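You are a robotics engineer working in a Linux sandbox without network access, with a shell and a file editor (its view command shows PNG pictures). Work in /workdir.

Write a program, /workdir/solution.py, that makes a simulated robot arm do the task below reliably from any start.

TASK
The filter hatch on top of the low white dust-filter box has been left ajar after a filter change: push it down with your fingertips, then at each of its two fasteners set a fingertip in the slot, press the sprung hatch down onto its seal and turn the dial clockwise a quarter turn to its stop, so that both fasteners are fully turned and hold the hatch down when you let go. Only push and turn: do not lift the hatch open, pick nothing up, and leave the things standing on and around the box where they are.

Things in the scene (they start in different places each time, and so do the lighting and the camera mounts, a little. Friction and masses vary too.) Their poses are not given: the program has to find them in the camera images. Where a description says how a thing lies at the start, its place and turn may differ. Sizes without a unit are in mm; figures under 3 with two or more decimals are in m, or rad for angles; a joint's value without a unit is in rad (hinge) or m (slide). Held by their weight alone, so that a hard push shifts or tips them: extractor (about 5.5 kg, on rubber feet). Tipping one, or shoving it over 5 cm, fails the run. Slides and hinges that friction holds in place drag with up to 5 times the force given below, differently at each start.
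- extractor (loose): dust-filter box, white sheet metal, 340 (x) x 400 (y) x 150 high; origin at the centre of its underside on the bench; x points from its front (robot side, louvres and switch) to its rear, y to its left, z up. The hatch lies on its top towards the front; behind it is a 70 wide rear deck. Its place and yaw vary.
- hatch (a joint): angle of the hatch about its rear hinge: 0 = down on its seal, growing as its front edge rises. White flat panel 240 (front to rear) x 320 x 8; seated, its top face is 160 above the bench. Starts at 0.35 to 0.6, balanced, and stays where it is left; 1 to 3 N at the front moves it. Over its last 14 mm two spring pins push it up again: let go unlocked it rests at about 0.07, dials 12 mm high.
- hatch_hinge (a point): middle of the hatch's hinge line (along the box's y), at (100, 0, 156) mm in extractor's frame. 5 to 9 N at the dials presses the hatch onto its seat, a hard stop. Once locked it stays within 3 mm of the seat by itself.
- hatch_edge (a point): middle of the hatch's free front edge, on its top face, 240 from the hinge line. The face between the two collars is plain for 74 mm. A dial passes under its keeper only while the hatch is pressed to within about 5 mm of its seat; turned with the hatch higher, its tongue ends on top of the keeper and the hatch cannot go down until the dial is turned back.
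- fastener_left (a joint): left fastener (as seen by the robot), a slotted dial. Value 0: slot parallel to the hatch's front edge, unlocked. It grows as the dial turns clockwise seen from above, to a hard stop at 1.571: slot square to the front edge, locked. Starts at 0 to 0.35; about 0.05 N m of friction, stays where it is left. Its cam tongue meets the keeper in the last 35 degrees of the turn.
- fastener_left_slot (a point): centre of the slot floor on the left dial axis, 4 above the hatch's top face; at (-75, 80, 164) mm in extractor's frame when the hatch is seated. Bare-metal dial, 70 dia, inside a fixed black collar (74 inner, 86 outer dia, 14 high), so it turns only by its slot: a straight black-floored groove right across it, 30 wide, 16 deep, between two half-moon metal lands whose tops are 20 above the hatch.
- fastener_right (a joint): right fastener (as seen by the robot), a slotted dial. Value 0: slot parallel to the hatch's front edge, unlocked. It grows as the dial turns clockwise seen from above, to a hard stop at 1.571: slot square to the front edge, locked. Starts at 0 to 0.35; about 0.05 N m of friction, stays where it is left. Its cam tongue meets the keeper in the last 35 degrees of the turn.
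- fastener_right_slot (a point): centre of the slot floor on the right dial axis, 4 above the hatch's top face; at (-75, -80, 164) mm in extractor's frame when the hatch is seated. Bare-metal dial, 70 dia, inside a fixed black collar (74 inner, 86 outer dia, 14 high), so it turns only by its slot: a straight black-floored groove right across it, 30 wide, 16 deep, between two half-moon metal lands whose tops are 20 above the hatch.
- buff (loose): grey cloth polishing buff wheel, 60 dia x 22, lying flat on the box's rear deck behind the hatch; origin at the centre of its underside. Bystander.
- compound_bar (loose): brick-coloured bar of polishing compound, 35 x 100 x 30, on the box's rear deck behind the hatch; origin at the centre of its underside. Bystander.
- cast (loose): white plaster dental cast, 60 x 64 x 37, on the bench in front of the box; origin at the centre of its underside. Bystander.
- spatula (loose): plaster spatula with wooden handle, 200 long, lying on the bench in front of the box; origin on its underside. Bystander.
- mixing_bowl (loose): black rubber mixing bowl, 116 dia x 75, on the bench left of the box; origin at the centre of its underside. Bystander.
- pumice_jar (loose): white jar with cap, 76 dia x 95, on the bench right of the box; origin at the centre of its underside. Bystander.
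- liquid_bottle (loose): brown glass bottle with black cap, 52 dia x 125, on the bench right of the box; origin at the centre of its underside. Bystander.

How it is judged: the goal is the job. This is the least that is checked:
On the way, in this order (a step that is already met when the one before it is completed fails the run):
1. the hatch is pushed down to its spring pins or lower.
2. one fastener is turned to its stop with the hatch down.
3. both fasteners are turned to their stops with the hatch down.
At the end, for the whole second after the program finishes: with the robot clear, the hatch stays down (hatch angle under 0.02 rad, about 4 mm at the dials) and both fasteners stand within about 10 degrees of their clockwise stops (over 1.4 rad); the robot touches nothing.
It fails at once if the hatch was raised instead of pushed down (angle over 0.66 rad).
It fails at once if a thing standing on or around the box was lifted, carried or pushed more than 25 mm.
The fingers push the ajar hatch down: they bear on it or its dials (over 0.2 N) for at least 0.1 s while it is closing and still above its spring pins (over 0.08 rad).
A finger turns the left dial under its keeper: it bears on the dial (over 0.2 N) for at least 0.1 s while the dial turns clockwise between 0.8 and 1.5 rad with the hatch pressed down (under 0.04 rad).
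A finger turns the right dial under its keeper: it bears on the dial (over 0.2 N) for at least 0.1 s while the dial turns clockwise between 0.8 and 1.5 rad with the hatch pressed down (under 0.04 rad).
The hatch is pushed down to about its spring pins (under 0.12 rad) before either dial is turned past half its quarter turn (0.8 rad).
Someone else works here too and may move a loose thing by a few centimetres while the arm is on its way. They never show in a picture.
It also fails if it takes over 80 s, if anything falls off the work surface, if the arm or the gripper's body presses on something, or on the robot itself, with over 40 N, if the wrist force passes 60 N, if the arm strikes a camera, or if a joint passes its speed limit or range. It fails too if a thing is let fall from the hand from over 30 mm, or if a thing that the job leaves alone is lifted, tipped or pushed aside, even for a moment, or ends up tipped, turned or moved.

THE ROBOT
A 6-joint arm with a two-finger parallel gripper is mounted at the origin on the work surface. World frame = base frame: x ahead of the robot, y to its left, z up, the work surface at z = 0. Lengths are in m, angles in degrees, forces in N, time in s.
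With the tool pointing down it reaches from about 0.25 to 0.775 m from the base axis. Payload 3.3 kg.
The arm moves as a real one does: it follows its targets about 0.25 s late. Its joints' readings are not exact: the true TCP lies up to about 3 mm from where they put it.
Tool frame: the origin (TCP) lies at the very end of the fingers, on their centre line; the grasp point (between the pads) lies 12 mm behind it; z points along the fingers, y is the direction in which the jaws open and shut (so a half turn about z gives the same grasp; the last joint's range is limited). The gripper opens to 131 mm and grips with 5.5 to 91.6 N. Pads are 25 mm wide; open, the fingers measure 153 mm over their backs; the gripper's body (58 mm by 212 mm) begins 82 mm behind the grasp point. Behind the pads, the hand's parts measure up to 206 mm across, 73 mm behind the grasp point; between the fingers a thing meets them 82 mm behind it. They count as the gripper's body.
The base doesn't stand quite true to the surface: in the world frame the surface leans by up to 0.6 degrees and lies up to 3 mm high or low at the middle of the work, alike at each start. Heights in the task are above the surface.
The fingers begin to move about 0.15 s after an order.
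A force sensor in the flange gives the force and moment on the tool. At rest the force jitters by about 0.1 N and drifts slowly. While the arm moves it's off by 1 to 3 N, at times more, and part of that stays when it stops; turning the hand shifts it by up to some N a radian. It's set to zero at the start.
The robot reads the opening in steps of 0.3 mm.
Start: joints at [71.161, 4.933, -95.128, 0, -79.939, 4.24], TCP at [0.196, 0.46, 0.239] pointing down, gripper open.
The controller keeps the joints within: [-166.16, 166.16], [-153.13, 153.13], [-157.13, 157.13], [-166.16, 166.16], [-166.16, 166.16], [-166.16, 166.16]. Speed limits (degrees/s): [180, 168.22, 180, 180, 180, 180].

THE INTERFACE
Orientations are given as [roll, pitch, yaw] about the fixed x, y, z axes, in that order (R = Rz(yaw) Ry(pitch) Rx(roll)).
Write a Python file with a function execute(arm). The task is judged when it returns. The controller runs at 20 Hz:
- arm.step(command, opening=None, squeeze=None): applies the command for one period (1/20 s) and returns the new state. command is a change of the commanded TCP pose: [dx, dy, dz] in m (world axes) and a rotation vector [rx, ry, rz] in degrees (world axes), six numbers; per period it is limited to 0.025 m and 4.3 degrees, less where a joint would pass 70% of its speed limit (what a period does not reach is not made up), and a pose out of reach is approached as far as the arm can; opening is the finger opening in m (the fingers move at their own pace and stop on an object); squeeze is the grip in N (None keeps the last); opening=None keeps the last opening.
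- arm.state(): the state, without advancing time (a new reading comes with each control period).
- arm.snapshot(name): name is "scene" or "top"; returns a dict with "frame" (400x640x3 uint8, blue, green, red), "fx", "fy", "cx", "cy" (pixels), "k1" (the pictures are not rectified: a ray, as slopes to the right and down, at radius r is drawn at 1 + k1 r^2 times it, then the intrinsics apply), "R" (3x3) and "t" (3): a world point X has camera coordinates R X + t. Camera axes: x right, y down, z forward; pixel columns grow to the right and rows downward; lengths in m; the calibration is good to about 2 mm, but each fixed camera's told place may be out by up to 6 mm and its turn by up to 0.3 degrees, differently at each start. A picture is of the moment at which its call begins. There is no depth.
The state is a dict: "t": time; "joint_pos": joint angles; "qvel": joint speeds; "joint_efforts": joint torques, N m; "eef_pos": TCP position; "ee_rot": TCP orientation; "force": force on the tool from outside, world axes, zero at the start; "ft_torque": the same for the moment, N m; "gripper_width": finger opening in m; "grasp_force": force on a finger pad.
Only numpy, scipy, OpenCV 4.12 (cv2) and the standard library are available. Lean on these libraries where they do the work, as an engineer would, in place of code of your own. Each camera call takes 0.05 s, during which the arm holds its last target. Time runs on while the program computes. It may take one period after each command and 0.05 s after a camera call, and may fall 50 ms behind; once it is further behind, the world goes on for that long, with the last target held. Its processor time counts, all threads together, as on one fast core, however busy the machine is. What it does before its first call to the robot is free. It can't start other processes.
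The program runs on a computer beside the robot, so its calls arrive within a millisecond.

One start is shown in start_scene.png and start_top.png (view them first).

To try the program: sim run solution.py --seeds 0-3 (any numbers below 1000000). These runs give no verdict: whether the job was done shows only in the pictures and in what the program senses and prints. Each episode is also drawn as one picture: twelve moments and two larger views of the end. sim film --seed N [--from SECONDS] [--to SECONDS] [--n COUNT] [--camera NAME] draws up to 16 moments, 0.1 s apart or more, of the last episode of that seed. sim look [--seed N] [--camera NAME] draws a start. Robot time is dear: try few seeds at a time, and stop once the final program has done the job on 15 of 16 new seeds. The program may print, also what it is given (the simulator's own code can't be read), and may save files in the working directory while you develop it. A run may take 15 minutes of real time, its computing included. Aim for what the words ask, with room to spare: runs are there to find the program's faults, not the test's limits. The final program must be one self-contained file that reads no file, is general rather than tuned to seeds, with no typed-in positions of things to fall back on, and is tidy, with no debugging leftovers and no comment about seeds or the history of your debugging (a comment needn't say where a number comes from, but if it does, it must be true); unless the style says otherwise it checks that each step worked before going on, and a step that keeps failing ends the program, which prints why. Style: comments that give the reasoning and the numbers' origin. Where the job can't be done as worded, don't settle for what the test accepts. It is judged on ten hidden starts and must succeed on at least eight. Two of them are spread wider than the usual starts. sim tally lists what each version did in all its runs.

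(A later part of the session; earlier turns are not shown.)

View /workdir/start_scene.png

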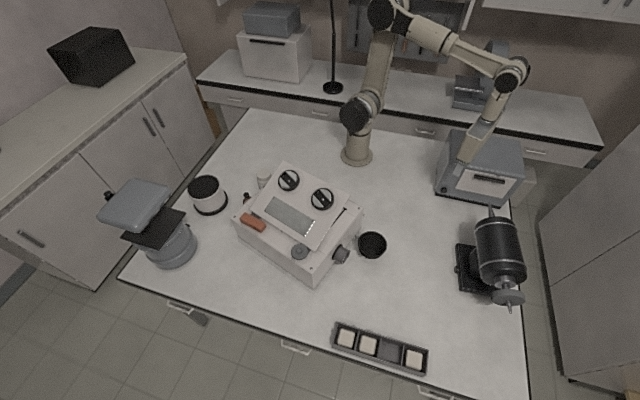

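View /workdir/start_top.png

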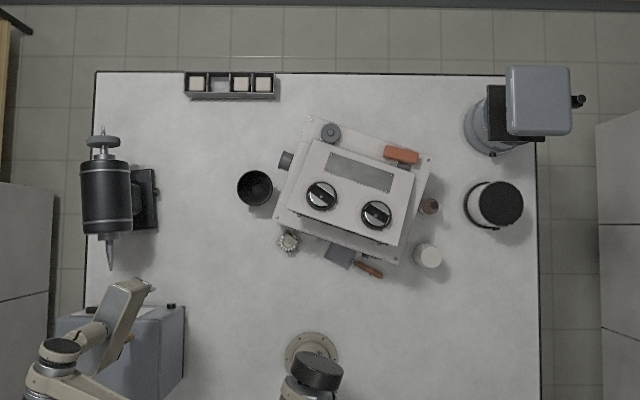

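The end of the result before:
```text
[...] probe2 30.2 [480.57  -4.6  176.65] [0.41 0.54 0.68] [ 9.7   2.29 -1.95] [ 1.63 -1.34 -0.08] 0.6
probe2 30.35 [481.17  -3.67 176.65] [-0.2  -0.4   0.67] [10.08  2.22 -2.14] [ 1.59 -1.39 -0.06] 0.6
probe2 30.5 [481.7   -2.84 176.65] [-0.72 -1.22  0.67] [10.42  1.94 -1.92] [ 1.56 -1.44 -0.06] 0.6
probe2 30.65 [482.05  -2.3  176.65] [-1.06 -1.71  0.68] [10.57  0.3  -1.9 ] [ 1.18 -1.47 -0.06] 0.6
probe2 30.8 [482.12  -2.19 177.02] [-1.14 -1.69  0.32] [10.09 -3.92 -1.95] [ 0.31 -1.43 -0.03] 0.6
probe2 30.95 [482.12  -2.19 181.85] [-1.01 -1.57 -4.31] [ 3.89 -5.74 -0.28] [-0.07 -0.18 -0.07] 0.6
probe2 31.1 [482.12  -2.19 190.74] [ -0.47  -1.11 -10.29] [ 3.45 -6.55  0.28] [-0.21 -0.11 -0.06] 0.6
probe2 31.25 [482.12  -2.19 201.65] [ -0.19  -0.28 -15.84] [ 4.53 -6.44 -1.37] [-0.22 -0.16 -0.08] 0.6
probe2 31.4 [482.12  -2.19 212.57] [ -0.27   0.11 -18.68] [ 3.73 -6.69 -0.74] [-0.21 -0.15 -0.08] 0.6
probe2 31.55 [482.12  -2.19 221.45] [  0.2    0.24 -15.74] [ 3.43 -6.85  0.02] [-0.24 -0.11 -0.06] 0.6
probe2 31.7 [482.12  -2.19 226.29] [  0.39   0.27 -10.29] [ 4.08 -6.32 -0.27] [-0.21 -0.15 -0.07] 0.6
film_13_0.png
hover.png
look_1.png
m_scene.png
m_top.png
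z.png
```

View /workdir/pics/film_13_0.png

View /workdir/pics/hover.png

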